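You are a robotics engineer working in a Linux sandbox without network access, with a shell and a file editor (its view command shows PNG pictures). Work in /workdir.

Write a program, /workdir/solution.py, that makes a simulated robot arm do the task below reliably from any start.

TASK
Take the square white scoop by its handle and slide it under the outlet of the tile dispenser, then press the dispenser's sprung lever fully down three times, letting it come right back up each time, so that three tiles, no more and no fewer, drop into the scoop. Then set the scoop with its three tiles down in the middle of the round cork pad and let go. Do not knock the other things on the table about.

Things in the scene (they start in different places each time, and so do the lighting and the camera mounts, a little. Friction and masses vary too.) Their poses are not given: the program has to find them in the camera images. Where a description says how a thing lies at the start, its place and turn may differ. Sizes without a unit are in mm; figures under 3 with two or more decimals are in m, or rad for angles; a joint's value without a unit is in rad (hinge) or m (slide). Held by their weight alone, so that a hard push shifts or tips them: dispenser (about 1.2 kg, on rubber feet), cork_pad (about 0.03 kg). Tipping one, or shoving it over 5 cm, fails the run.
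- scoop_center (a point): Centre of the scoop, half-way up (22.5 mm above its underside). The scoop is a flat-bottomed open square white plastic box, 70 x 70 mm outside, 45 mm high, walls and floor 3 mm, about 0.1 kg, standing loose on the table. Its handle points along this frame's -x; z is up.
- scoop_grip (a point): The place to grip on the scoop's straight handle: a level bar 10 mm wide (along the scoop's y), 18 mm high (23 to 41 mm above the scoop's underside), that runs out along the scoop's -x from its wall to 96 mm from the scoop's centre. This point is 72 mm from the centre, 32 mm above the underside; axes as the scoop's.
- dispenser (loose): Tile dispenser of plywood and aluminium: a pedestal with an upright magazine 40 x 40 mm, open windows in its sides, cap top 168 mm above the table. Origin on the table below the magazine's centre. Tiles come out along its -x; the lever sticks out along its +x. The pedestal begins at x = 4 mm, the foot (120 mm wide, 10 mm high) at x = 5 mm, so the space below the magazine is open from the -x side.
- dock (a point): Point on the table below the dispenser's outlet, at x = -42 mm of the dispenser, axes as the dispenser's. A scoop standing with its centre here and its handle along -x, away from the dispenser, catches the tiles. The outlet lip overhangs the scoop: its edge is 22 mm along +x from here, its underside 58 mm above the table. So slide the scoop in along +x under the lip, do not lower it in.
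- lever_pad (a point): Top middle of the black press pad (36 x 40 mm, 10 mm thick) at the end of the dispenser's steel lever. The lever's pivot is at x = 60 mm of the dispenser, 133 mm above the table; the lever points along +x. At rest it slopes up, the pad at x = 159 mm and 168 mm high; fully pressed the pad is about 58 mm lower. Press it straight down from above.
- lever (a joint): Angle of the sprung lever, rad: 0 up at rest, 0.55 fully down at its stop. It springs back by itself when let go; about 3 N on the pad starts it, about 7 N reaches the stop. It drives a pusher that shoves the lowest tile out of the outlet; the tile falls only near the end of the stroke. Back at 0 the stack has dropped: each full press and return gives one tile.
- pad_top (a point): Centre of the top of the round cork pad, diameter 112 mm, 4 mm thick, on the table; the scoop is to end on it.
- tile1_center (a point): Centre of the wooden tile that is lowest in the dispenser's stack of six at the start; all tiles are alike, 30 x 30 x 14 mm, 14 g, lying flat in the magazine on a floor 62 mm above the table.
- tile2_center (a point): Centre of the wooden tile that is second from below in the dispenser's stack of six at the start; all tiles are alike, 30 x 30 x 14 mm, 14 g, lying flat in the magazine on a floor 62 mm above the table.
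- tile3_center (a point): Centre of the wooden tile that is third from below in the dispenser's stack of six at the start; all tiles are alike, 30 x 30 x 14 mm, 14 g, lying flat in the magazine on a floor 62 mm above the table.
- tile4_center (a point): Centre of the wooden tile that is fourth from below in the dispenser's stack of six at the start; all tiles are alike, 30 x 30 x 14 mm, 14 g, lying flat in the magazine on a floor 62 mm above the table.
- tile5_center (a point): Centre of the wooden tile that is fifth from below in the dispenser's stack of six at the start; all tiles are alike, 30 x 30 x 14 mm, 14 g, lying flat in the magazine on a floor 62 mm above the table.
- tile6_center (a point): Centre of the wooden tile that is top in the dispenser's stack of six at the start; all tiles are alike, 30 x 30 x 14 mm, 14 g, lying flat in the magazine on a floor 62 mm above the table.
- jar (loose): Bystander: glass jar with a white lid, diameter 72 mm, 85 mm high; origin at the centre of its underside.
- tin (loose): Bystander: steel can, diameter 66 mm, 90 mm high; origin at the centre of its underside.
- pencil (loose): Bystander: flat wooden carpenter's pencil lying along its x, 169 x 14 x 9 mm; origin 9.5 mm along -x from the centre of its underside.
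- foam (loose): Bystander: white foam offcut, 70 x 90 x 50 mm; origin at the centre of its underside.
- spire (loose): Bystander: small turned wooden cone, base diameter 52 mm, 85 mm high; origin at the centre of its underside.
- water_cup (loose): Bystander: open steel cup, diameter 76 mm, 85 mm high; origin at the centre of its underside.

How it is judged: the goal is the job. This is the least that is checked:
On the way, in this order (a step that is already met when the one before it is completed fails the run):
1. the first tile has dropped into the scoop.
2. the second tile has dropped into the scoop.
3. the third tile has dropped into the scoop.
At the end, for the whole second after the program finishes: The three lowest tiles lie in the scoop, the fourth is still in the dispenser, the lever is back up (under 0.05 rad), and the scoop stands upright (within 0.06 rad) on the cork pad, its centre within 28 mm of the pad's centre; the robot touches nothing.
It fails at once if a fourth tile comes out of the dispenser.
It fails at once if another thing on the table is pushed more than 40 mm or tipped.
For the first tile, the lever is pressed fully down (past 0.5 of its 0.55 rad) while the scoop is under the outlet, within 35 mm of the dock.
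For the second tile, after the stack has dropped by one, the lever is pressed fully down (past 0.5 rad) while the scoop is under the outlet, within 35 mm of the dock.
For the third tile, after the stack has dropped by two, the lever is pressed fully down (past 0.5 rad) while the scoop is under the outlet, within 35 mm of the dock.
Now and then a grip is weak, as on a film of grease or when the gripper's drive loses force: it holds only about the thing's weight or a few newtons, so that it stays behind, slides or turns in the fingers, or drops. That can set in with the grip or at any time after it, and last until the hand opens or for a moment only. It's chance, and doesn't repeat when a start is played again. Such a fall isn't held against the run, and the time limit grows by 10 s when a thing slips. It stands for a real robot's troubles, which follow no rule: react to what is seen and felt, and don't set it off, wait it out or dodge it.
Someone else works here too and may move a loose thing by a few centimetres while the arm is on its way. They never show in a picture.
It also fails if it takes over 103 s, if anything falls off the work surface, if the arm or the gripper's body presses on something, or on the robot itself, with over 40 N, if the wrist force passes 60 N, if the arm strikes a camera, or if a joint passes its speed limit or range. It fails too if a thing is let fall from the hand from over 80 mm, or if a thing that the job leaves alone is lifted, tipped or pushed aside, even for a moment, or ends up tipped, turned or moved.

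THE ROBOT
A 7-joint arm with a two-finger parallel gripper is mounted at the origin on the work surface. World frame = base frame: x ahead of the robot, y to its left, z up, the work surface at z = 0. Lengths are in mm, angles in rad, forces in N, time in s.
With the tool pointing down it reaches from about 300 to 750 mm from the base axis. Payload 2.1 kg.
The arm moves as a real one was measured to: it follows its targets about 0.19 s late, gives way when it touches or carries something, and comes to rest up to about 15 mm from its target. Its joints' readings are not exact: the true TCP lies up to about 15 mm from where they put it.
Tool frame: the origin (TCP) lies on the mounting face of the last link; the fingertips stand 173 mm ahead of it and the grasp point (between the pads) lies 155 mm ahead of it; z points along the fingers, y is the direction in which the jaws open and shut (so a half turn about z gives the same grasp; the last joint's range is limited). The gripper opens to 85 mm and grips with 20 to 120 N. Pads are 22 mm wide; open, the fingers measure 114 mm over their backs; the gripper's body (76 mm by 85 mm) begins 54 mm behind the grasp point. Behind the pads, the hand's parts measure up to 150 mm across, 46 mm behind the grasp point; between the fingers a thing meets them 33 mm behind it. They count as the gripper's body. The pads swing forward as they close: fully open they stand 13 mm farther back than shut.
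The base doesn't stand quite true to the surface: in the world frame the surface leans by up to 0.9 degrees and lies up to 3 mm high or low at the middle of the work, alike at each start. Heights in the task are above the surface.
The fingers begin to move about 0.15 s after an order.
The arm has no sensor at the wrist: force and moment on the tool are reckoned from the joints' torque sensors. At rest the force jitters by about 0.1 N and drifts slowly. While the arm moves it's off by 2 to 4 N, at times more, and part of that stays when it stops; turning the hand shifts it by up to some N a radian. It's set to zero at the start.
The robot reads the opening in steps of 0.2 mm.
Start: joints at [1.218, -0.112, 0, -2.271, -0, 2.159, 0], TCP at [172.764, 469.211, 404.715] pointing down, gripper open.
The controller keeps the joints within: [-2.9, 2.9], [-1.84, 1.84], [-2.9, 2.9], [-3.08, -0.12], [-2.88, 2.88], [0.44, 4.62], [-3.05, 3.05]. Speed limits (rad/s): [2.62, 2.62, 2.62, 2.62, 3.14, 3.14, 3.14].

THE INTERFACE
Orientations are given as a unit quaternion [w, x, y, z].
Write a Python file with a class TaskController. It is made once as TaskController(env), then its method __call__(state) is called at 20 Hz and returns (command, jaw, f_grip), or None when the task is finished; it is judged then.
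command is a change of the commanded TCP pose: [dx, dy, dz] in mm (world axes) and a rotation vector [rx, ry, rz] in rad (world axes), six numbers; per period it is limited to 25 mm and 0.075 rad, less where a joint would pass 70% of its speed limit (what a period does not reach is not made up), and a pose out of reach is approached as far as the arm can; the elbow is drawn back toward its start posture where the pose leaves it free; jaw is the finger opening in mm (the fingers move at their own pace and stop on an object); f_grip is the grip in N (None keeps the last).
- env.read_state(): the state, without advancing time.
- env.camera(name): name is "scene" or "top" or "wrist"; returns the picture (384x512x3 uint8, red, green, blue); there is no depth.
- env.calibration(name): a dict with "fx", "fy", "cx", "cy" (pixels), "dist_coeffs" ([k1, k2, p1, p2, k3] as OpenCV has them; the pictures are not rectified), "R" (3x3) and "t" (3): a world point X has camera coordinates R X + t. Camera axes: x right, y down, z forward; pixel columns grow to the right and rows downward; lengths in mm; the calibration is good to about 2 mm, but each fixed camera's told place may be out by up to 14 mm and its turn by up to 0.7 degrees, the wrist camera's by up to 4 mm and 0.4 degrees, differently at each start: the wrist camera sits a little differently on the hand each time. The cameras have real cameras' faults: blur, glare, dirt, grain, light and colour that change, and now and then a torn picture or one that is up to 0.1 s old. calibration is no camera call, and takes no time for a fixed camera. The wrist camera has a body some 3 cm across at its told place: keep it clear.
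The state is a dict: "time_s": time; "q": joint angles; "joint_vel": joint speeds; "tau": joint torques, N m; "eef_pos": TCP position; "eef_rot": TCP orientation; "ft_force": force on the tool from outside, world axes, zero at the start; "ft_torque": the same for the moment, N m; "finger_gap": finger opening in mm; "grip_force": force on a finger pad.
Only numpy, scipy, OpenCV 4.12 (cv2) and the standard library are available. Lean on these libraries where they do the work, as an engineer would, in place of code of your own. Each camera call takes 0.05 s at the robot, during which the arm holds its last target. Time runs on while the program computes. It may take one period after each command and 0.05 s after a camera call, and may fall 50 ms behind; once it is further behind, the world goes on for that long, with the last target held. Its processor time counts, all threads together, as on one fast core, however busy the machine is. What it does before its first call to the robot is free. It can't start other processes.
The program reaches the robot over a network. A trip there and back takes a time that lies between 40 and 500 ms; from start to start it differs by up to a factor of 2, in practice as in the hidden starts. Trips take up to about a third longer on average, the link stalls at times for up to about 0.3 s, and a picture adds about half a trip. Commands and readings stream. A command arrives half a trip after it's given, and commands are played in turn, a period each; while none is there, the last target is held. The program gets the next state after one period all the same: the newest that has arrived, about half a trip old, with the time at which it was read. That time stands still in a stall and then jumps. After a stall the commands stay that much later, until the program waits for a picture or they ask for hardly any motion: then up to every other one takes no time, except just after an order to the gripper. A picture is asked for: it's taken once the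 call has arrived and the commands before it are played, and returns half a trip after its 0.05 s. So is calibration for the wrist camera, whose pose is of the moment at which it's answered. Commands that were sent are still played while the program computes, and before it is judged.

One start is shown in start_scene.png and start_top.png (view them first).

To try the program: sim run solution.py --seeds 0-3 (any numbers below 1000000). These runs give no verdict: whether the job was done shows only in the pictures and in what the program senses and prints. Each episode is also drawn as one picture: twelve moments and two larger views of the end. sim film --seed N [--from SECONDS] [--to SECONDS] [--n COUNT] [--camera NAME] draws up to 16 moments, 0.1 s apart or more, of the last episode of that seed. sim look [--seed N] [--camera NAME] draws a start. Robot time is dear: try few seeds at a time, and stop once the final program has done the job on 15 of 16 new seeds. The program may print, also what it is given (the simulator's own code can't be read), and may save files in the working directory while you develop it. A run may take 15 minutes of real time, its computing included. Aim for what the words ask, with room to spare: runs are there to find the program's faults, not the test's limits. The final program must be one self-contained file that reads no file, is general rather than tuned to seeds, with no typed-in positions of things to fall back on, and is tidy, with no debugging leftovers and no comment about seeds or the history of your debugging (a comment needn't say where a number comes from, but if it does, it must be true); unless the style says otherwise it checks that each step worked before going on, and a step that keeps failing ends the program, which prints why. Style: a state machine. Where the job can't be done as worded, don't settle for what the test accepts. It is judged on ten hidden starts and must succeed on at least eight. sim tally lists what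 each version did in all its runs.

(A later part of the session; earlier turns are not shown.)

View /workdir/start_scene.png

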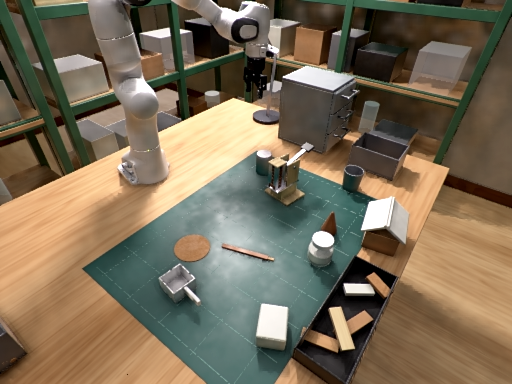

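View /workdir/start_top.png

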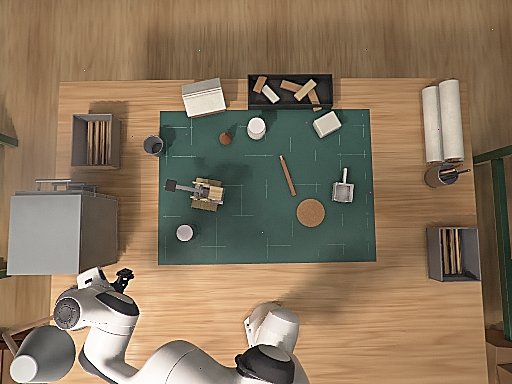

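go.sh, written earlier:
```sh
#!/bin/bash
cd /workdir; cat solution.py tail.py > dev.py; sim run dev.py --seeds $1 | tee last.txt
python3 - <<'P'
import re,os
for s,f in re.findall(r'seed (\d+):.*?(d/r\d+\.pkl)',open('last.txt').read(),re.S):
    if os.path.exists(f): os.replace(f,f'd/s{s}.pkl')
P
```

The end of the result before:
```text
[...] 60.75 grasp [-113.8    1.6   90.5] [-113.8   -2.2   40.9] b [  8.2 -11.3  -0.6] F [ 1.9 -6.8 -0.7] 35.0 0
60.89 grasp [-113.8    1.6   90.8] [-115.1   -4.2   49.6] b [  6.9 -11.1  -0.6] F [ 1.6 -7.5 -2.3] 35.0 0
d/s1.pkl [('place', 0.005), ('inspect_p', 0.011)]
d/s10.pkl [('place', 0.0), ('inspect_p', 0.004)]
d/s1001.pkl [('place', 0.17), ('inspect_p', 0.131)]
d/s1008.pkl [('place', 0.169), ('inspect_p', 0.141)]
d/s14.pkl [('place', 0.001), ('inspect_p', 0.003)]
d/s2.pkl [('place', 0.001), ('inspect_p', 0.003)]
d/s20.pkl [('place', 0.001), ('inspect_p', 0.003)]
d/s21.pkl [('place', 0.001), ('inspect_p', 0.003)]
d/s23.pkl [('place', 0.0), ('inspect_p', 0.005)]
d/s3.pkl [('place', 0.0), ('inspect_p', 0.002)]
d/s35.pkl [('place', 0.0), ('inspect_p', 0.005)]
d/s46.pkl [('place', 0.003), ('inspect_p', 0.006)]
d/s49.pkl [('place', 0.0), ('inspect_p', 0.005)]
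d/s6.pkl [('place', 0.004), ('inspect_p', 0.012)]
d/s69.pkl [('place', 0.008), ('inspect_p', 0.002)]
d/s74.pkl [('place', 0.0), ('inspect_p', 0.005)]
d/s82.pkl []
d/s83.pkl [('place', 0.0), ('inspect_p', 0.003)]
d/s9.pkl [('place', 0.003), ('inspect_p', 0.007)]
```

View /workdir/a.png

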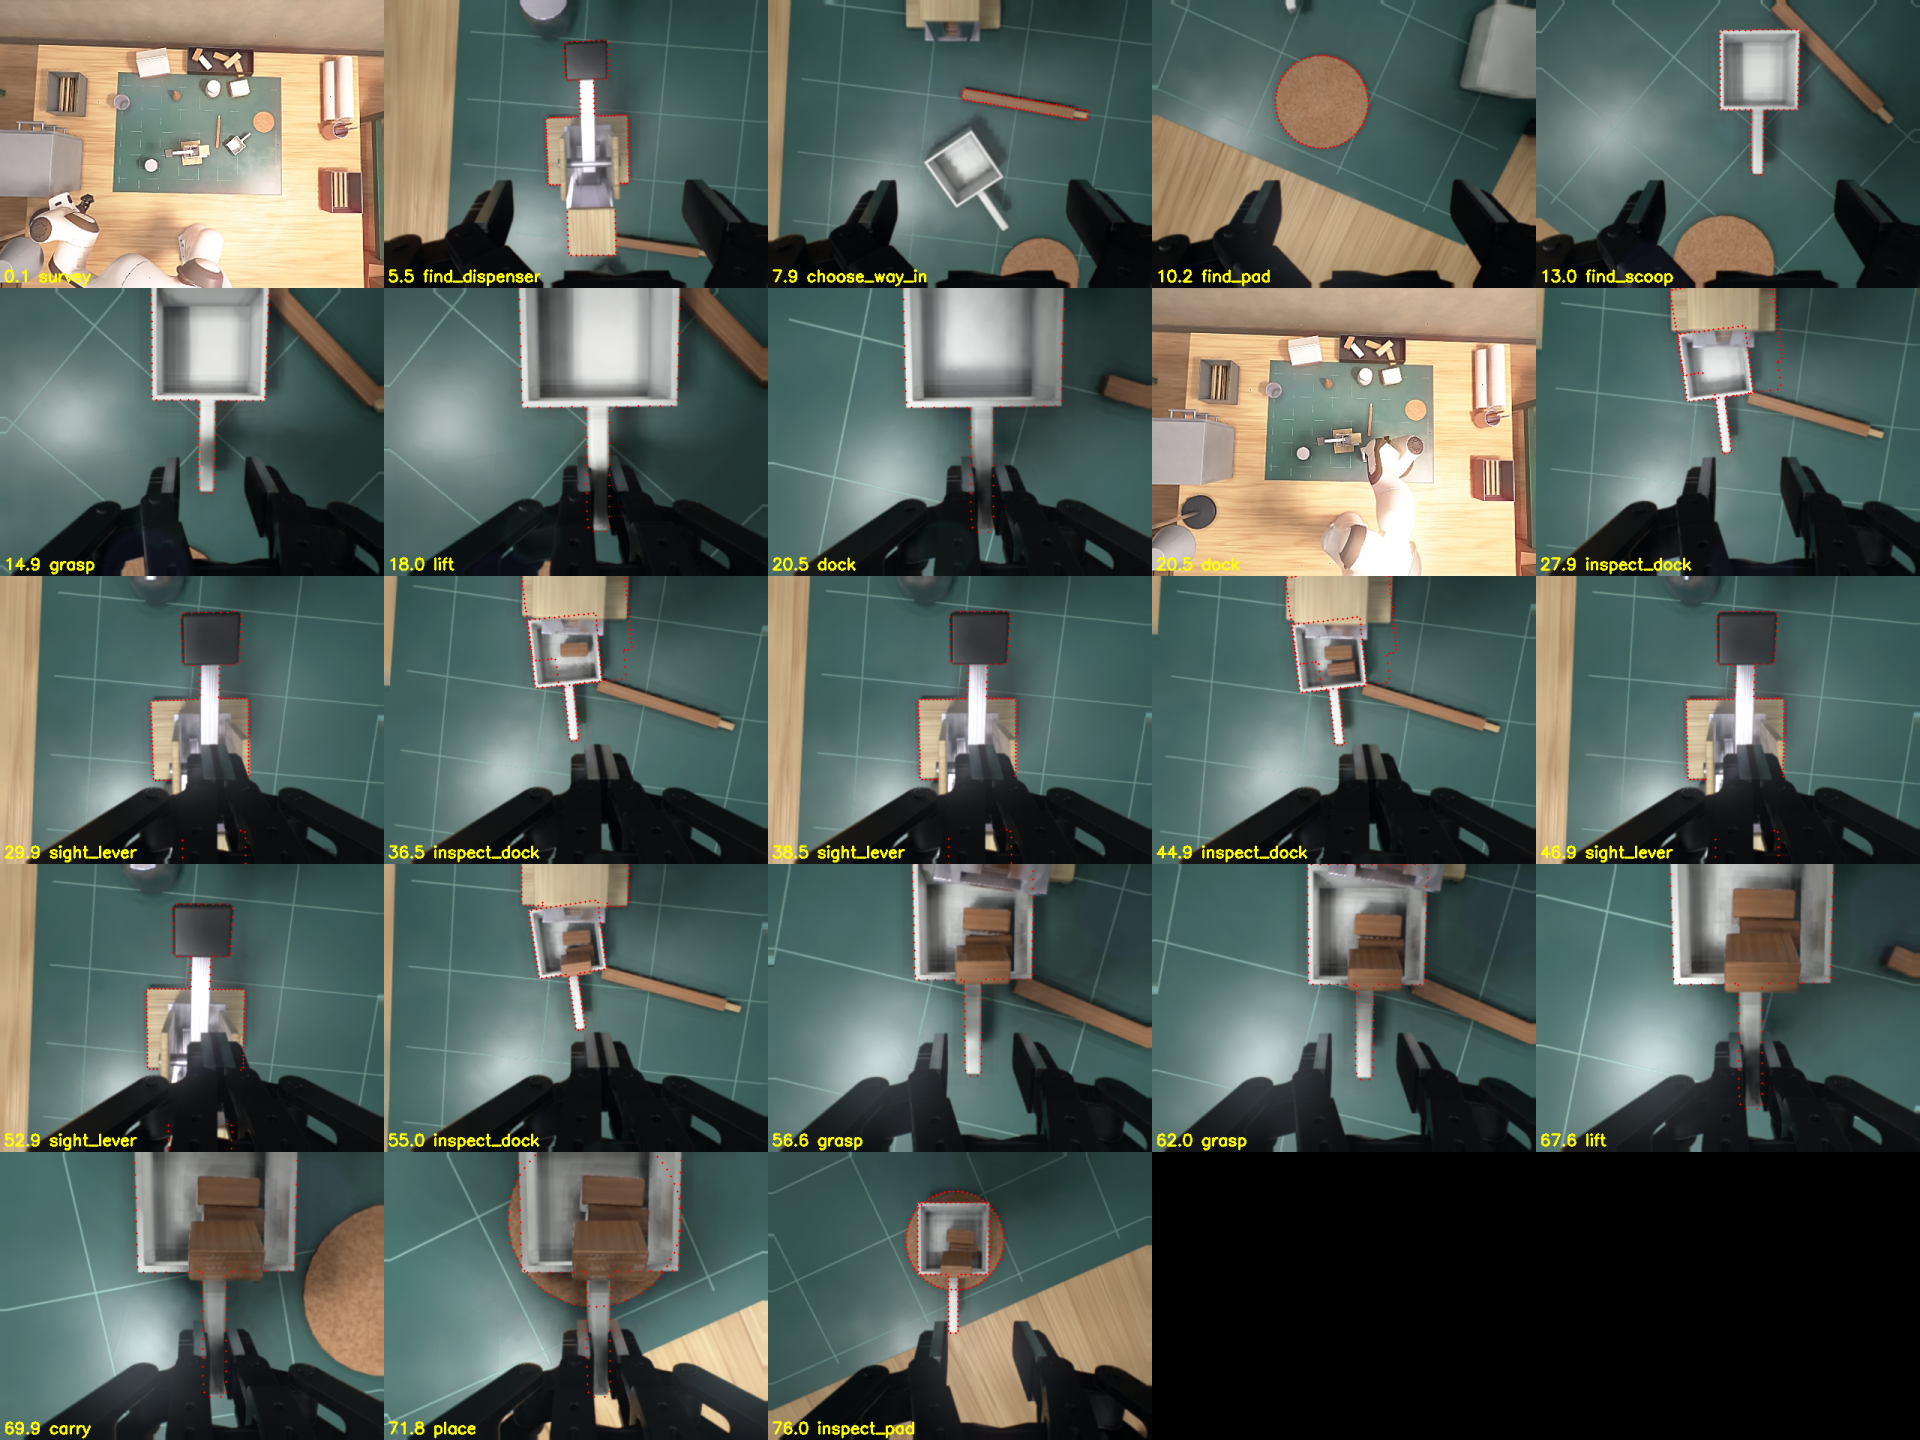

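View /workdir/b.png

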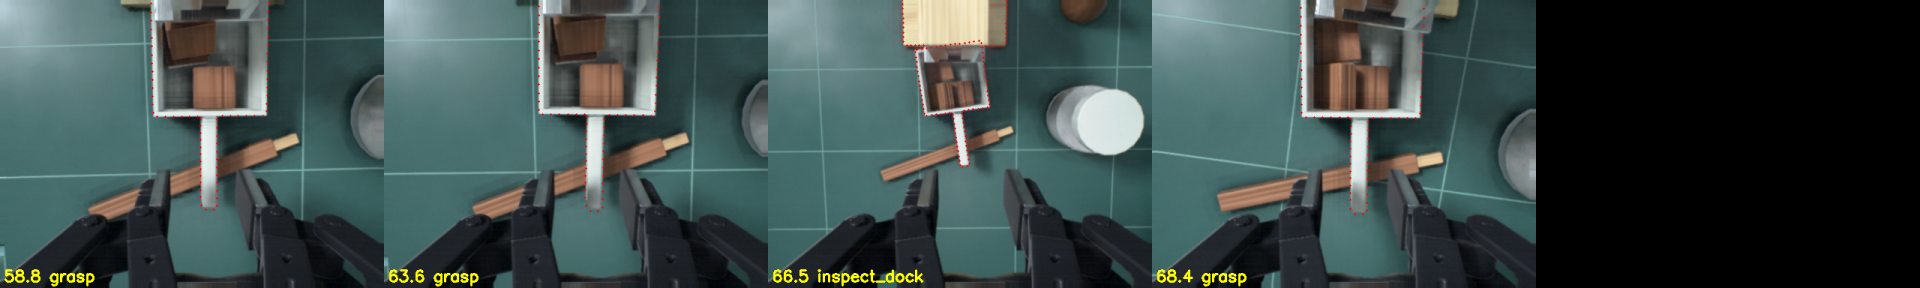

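```bash
cd /workdir; python3 - <<'E'
from show import *
D=pickle.load(open('d/s1001.pkl','rb')); g=D['views'][2]['fits'][0][3][0]
for d in D['views'][2:]:
    if d['gap'] is not None and d['st'] not in('sight_lever','find_pad') and d['t']<63:
        f=mk(d).locate(PENCIL,g,18,.14,KNOWN_HEIGHT); print(d['t'],d['st'],coords(f.pose)[:4].round(3),f[1:])
from ed import *
rep("FRICTION_LEAD = 2.5                                 # the joints' friction stops the arm short\n","FRICTION_LEAD = 4.0\n")
rep('''        target = pose(*self.lead) @ nudged(''','''        # Joint friction stops the hand short, and swings it out when rising and in when sinking.
        outward = np.r_[self.goal[:2], 0] / norm(self.goal[:2])
        lead = self.lead * (0.6, 0.6, 1) - self.lead[2] * outward
        target = pose(*lead) @ nudged(''')
rep("1.6 * (left - 6)","1.6 * (left - 10)")
rep('''        fit = view.locate(DISPENSER, self.dispenser, 45, 0.14, STANDING)
        seen = fit.pose if trusted(fit, 0.7, 20) else self.dispenser
''','''        fits = (view.locate(DISPENSER, self.dispenser, r, 0.14, STANDING) for r in (9, 45))
        seen = next((fit.pose for fit in fits if trusted(fit, 0.7, 20)), self.dispenser)
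''')
between("def scoop_contents","def tile_was_added",'''def redness(view, points):
    """How much redder than green the picture is at a grid of points; NaN where it is hidden."""
    pixels = view.project(points)
    red, green, _ = cv2.split(view.sample(cv2.GaussianBlur(view.rgb, (0, 0), 0.9), pixels))
    return np.where(view.sample(view.clear, pixels), (red - green) / (red + green + 10), np.nan)


def scoop_contents(view, scoop):
    """The redness inside the scoop, at 1 mm a pixel."""
    steps = np.arange(-31, 32.0)
    return redness(view, apply(scoop, np.stack(np.meshgrid(steps, steps, [25.0]), -1)[:, :, 0]))


def perched_tile(view, scoop):
    """The point of the scoop's back or side rim on which a tile rests, or None."""
    along, wall, top = np.broadcast_arrays(np.arange(-30, 31.0), 33.5, 45.0)
    rim = np.stack([np.c_[-wall, along, top], np.c_[along, wall, top], np.c_[along, -wall, top]])
    colour = redness(view, apply(scoop, rim))
    covered = rim[colour > np.nanmedian(colour) + 0.05]
    return covered.mean(0) if len(covered) > 5 else None


''')
rep('''        view.hide(SCOOP, self.scoop)
        fit = view.locate(CORK_PAD''','''        self.perch = perched_tile(view, self.scoop)
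        if self.perch is not None:
            return self.settle_tiles
        view.hide(SCOOP, self.scoop)
        fit = view.locate(CORK_PAD''')
rep("    def put_back(self):",'''    def settle_tiles(self):
        """Tip the scoop forward and away from a tile on its rim, so that the pile slumps."""
        arm = self.arm
        reason = "a tile rests on the scoop's rim"
        self.setback(reason)
        level = pose(*arm.goal)
        corner = pose(35, -self.perch[1])
        tip = pose(pitch=min(0.45 + 0.15 * self.setbacks[reason], 0.9), roll=self.perch[1] / 100)
        yield from arm.shift(level @ inv(self.grip) @ corner @ tip @ inv(corner) @ self.grip,
                             speed=90, ramp=6, stop=self.slipping)
        yield from arm.wait(0.3)
        yield from arm.shift(level, speed=90, ramp=6)
        yield from arm.settle(5, 5)
        return self.place

    def put_back(self):''')
rep("        self.tiles = 0\n","        self.tiles = 0\n        self.perch = None           # the latest perched_tile()\n")
rep('''        view.hide(SCOOP, scoop.pose)
''','''        self.perch = perched_tile(view, scoop.pose)
        view.hide(SCOOP, scoop.pose)
''')
rep('''        if distance(self.scoop, self.pad) > 12:
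            self.setback("the scoop is off the middle of the pad")''','''        if distance(self.scoop, self.pad) > 12 or self.perch is not None:
            self.setback("the scoop is off the middle of the pad, or a tile is on its rim")''')
rep("stands in the middle of the pad.","stands in the middle of the pad with no tile on its rim.")
save()
E
./go.sh 1001,1008; python3 sm.py 1001 1008; python3 show.py 1008 60 99 | tail -12;  python3 tr.py 1008 12.5 26 5
```

View /workdir/b.png

```text
7.8917 choose_way_in [ 547.695 -101.523    9.102    3.094] (np.float64(0.8983050847457628), 106)
13.0 find_scoop [547.683 -98.933   5.521   3.103] (np.float64(0.7807017543859649), 89)
14.8667 grasp [532.128 -99.204   5.362   3.107] (np.float64(0.9333333333333333), 70)
18.0167 lift [558.209 -99.527   6.637   3.012] (np.float64(0.34146341463414637), 14)
20.5 dock [ 553.103 -101.26     6.634    3.102] (np.float64(1.0), 19)
27.9417 inspect_dock [ 563.507 -101.067    8.351    2.985] (np.float64(0.8793103448275862), 102)
36.5333 inspect_dock [ 563.49  -101.214    8.81     2.98 ] (np.float64(0.8888888888888888), 104)
44.8833 inspect_dock [ 563.226 -101.078    8.531    2.983] (np.float64(0.8888888888888888), 104)
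54.95 inspect_dock [ 563.613 -101.271    8.312    2.985] (np.float64(0.8813559322033898), 104)
56.5833 grasp [ 569.416 -102.456    7.439    2.987] (np.float64(0.835820895522388), 56)
62.0417 grasp [ 572.499 -103.26     8.553    2.99 ] (np.float64(0.9298245614035088), 53)
seed 1001: ran (80.1 s, 1.25 s of it while the program computed)
  peaks (forces smoothed over 0.04 s; joint_speed as a share of its limit): {'wrist_N': 11.94, 'joint_speed': 0.55}; upsets: ['scoop was moved 31 mm at 12.1 s']
  printed:
    d/r218936802.pkl
     37.9 s    tile 1: stop felt True, new wood seen True
     46.8 s    tile 2: stop felt True, new wood seen True
     57.0 s    tile 3: stop felt True, new wood seen False
     62.3 s    the grip on the scoop gave way
     78.6 s  done: the scoop stands on the pad with 3 tiles
seed 1008: ran (71.26 s, 1.23 s of it while the program computed)
  peaks (forces smoothed over 0.04 s; joint_speed as a share of its limit): {'wrist_N': 11.79, 'joint_speed': 0.47}; upsets: ['scoop was moved 19 mm at 6.2 s']
  printed:
    d/r218936837.pkl
     35.1 s    tile 1: stop felt True, new wood seen True
     44.2 s    tile 2: stop felt True, new wood seen True
     54.2 s    tile 3: stop felt True, new wood seen True
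     69.8 s  done: the scoop stands on the pad with 3 tiles
seed 1001 drawn, picture: /workdir/pics/film_36_1001.png
seed 1008 drawn, picture: /workdir/pics/film_36_1008.png
2 run
1001 {'grasp:SCO': (0.73, 79), 'lift:SCO': (0.82, 55), 'inspect_dock:DIS': (0.36, 35)} q4 -2.59 -0.91 q7 1.54 off 3.6
1008 {'inspect_dock:DIS': (0.78, 36)} q4 -2.89 -1.39 q7 2.78 off 1.9
0.1 survey | 0.1 find_dispenser | 4.6 choose_way_in | 4.6 find_pad | 8.1 find_scoop | 10.4 grasp | 13.8 lift | 15.1 carry | 19.3 dock | 23.8 release | 24.3 back_off | 24.8 inspect_dock | 26.4 sight_lever | 28.3 press | 32.7 inspect_dock | 35.1   tile 1: stop felt True, new wood seen True | 35.1 sight_lever | 37.3 press | 42.2 inspect_dock | 44.2   tile 2: stop felt True, new wood seen True | 44.2 sight_lever | 46.1 press | 51.1 sight_lever | 52.3 inspect_dock | 54.2   tile 3: stop felt True, new wood seen True | 54.2 grasp | 58.0 lift | 59.7 carry | 65.5 place | 67.3 release | 67.8 back_off | 68.3 inspect_pad | 69.8 done: the scoop stands on the pad with 3 tiles
61.5 carry SCOOP [504.1 -25.4  31.5] [1.892 0.002 0.005] 0.98 64 grip [-69.317  -2.098  41.705  -0.003  -0.001   0.001]
64.0 carry SCOOP [ 564.  -219.6   34.3] [ 1.446 -0.004  0.004] 0.98 64 grip [-70.335  -1.637  41.284  -0.003  -0.007   0.001]
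65.7 place SCOOP [ 612.4 -314.7   35.4] [ 1.241 -0.006  0.   ] 0.98 64 grip [-70.501  -1.823  42.     -0.002  -0.      0.003]
65.7 place CORK_PAD [ 609.6 -322.2   17.6] [ 0. -0. -0.] 0.98 44
69.8 inspect_pad SCOOP [ 608.7 -319.7   22.3] [ 1.249 -0.    -0.   ] 0.98 129
69.8 inspect_pad CORK_PAD [ 610.6 -320.1   17.6] [ 0. -0. -0.] 1.00 86
12.57 grasp [-341.1  142.9   58.3] [-343.1  139.8   92.3] b [-0.2 -0.4  7.9] F [-3.  -2.   0.2] 35.0 0
12.81 grasp [-341.2  143.2   47.5] [-342.1  141.    76.4] b [-1.2 -0.2  7.9] F [-2.5 -2.  -1.8] 35.0 0
13.07 grasp [-341.2  143.2   47.5] [-341.   142.6   55.2] b [-1.6 -0.2  7.9] F [-2.9 -1.5 -1.3] 35.0 0
13.32 grasp [-341.2  143.2   47.5] [-340.9  143.    49.5] b [-1.5 -0.4  7.9] F [-2.2 -2.8 -0.5] 35.0 0
13.57 grasp [-341.2  143.2   47.5] [-341.8  142.2   50.2] b [-1.5 -0.4  7.9] F [-2.4 -2.7 -0.3] 35.0 0
13.82 lift [-341.2  143.2   48.3] [-342.2  142.    50.5] b [-1.6 -0.3  7.7] F [-2.7 -2.7  1.9] 7.0 100
14.05 lift [-341.2  143.2   61. ] [-342.4  141.8   50.6] b [-2.4 -0.2  7.1] F [-3.  -2.8  0.8] 7.0 100
14.32 lift [-341.2  143.2   69.5] [-341.7  142.3   53.1] b [-3.1 -0.1  7.1] F [-2.2 -3.4 -1.9] 7.0 100
14.57 lift [-341.2  143.2   69.5] [-341.2  142.4   66.6] b [-3.4 -0.2  7.1] F [-3.6 -3.   0.7] 7.0 100
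14.81 lift [-341.2  143.2   69.5] [-339.6  143.1   72.6] b [-3.4 -0.6  6.3] F [-2.6 -2.2  0.8] 7.0 100
15.38 carry [-335.   159.    70.4] [-337.5  144.3   71.4] b [-2.6 -1.8  5.5] F [-3.  -2.5  0.5] 7.0 100
15.63 carry [-318.5  199.2   70.6] [-336.3  148.2   69.4] b [-2.2 -3.2  5.2] F [-1.3 -1.8  1.4] 7.0 100
15.88 carry [-300.7  239.6   70.4] [-333.2  177.5   63.7] b [-2.3 -2.5  7.2] F [-3.  -4.7 -1.4] 7.0 100
16.12 carry [-282.3  275.9   70.1] [-320.5  220.9   62.5] b [-2.9  0.6 10.4] F [-1.9 -4.9 -2.2] 7.0 100
16.38 carry [-263.3  302.4   69.8] [-298.1  258.5   65.6] b [-3.2  3.7 13.1] F [-1.1 -5.  -1.5] 7.0 100
16.63 carry [-245.3  307.7   69.4] [-275.5  291.3   69.4] b [-3.3  5.3 14.1] F [-2.6 -4.5 -1.7] 7.0 100
16.88 carry [-231.1  288.3   68.9] [-253.  309.   73.] b [-2.7  5.5 13.3] F [-2.2 -4.2 -0.1] 7.0 100
17.13 carry [-220.3  254.8   68.6] [-233.8  297.9   75.9] b [-2.3  3.7 10.8] F [ 0.  -6.4 -0.5] 7.0 100
17.38 carry [-211.3  215.2   68.2] [-216.8  271.8   76.6] b [-1.7  0.7  7.7] F [-0.8 -5.8  0.4] 7.0 100
17.63 carry [-202.8  172.8   67.9] [-207.2  236.9   79.8] b [ 0.4 -2.4  4.5] F [-0.2 -5.2  0.2] 7.0 100
17.88 carry [-194.1  128.8   67.6] [-201.5  197.3   78.4] b [ 2.4 -4.9  1.4] F [ 2.5 -6.6 -0.7] 7.0 100
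18.13 carry [-184.5   83.8   67.3] [-196.6  154.5   75.2] b [ 3.8 -6.1 -1.8] F [ 1.6 -5.4 -0.6] 7.0 100
18.38 carry [-172.3   38.5   66.8] [-190.3  109.9   71.6] b [ 4.3 -6.2 -4.2] F [ 0.9 -3.9  0. ] 7.0 100
18.62 carry [-153.7    4.3   66.2] [-181.3   66.2   67.9] b [ 4.3 -5.7 -5.2] F [ 0.5 -7.2 -0.8] 7.0 100
18.88 carry [-147.1   -1.4   66. ] [-165.3   21.4   64. ] b [ 4.2 -5.5 -4.7] F [ 1.2 -3.6 -1.3] 7.0 100
19.12 carry [-147.1   -1.4   66. ] [-150.5   -0.2   59.8] b [ 3.9 -5.1 -2.5] F [ 3.1 -4.2 -1.5] 7.0 100
19.87 dock [-144.9   -1.4   65.4] [-149.1   -2.8   59.5] b [ 3.3 -5.   0.6] F [ 2.5 -3.9 -1.5] 7.0 100
20.12 dock [-136.1   -1.5   62.7] [-149.1   -2.8   59.5] b [ 2.4 -4.6  3.6] F [ 2.7 -4.  -1.2] 7.0 100
20.37 dock [-136.1   -1.5   52.4] [-143.3   -5.3   59.3] b [ 1.  -4.6  6.2] F [ 3.2 -4.5 -1.2] 7.0 100
20.61 dock [-136.1   -1.5   48.7] [-138.1   -6.8   58.7] b [-1.6 -4.9  6.6] F [ 4.1 -5.  -1.8] 7.0 100
20.87 dock [-136.1   -1.5   48.7] [-139.9   -2.7   53.3] b [-3.4 -4.4  6.6] F [ 2.9 -4.5 -1.8] 7.0 100
21.12 dock [-134.6   -1.5   48.7] [-139.2   -1.    50.1] b [-4.2 -3.   6.6] F [ 3.1 -4.7 -3.5] 7.0 100
21.37 dock [-125.1   -1.5   48.7] [-137.7   -1.2   48.6] b [-4.6 -2.   6.5] F [ 3.5 -4.6 -2.1] 7.0 100
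21.62 dock [-115.3   -1.5   48.7] [-131.9   -2.2   48.2] b [-4.8 -1.9  6.7] F [ 2.6 -4.1 -1.4] 7.0 100
21.86 dock [-113.1   -1.5   48.7] [-120.7   -0.8   48.8] b [-4.7 -1.9  6.7] F [ 2.6 -5.1 -1. ] 7.0 100
22.12 dock [-113.1   -1.5   48.7] [-113.7    1.    49.2] b [-4.  -1.5  6.5] F [ 2.4 -4.5 -1.6] 7.0 100
22.37 dock [-113.1   -1.5   48.7] [-113.3    1.5   49.2] b [-3.1 -0.9  6.3] F [ 2.9 -4.7 -1.7] 7.0 100
22.62 dock [-113.1   -1.5   48.7] [-113.3    1.5   49.2] b [-2.  -0.1  6.1] F [ 2.5 -4.9 -1.7] 7.0 100
22.87 dock [-113.1   -1.5   48.7] [-112.9    1.3   49.3] b [-0.9  0.6  5.8] F [ 3.3 -4.9 -2.6] 7.0 100
23.12 dock [-113.1   -1.5   48.7] [-112.4    0.9   49.3] b [0.2 1.  5.5] F [ 3.  -5.3 -2.3] 7.0 100
23.37 dock [-113.1   -1.5   42.7] [-112.     0.6   49.4] b [0.2 1.  5.5] F [ 3.1 -5.1 -1.6] 7.0 100
23.62 dock [-113.1   -1.5   40.7] [-112.1    0.    49.5] b [0.2 1.  5.5] F [ 3.3 -4.9 -1.5] 7.0 100
23.86 release [-113.1   -1.5   40.7] [-112.9   -0.6   46.4] b [0.2 1.  5.5] F [ 2.8 -5.5  3.3] 7.0 101
24.12 release [-113.1   -1.5   40.7] [-112.9   -0.6   46.4] b [0.2 1.  5.5] F [ 2.7 -5.3  2.7] 7.0 101
24.37 back_off [-113.1   -1.5   55.7] [-112.9   -0.5   44.6] b [0.2 1.  5.5] F [ 3.2 -5.3 -0.3] 35.0 0
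24.62 back_off [-113.1   -1.5  103.2] [-113.1   -0.5   44.4] b [0.2 1.  5.5] F [ 3.1 -5.1 -1.6] 35.0 0
24.87 inspect_dock [-112.7   -2.2  118.7] [-115.4   -2.1   71. ] b [-0.1  1.3  5.6] F [ 2.8 -5.  -1.9] 35.0 0
25.12 inspect_dock [-109.2   -7.8  182.3] [-116.1   -2.4  113.7] b [-1.1  2.2  5.5] F [ 1.7 -5.  -1. ] 35.0 0
25.37 inspect_dock [-107.2  -11.1  220. ] [-111.3   -1.   140. ] b [-0.7  3.1  5.3] F [ 1.  -5.6 -2.4] 35.0 0
25.62 inspect_dock [-107.2  -11.1  220. ] [-108.    -9.1  204.9] b [0.  3.4 5.2] F [ 1.2 -5.6 -1.7] 35.0 0
25.73 inspect_dock [-107.2  -11.1  220. ] [-106.8  -10.4  223.4] b [0.2 3.4 4.7] F [ 2.5 -5.5  1.1] 35.0 0
```

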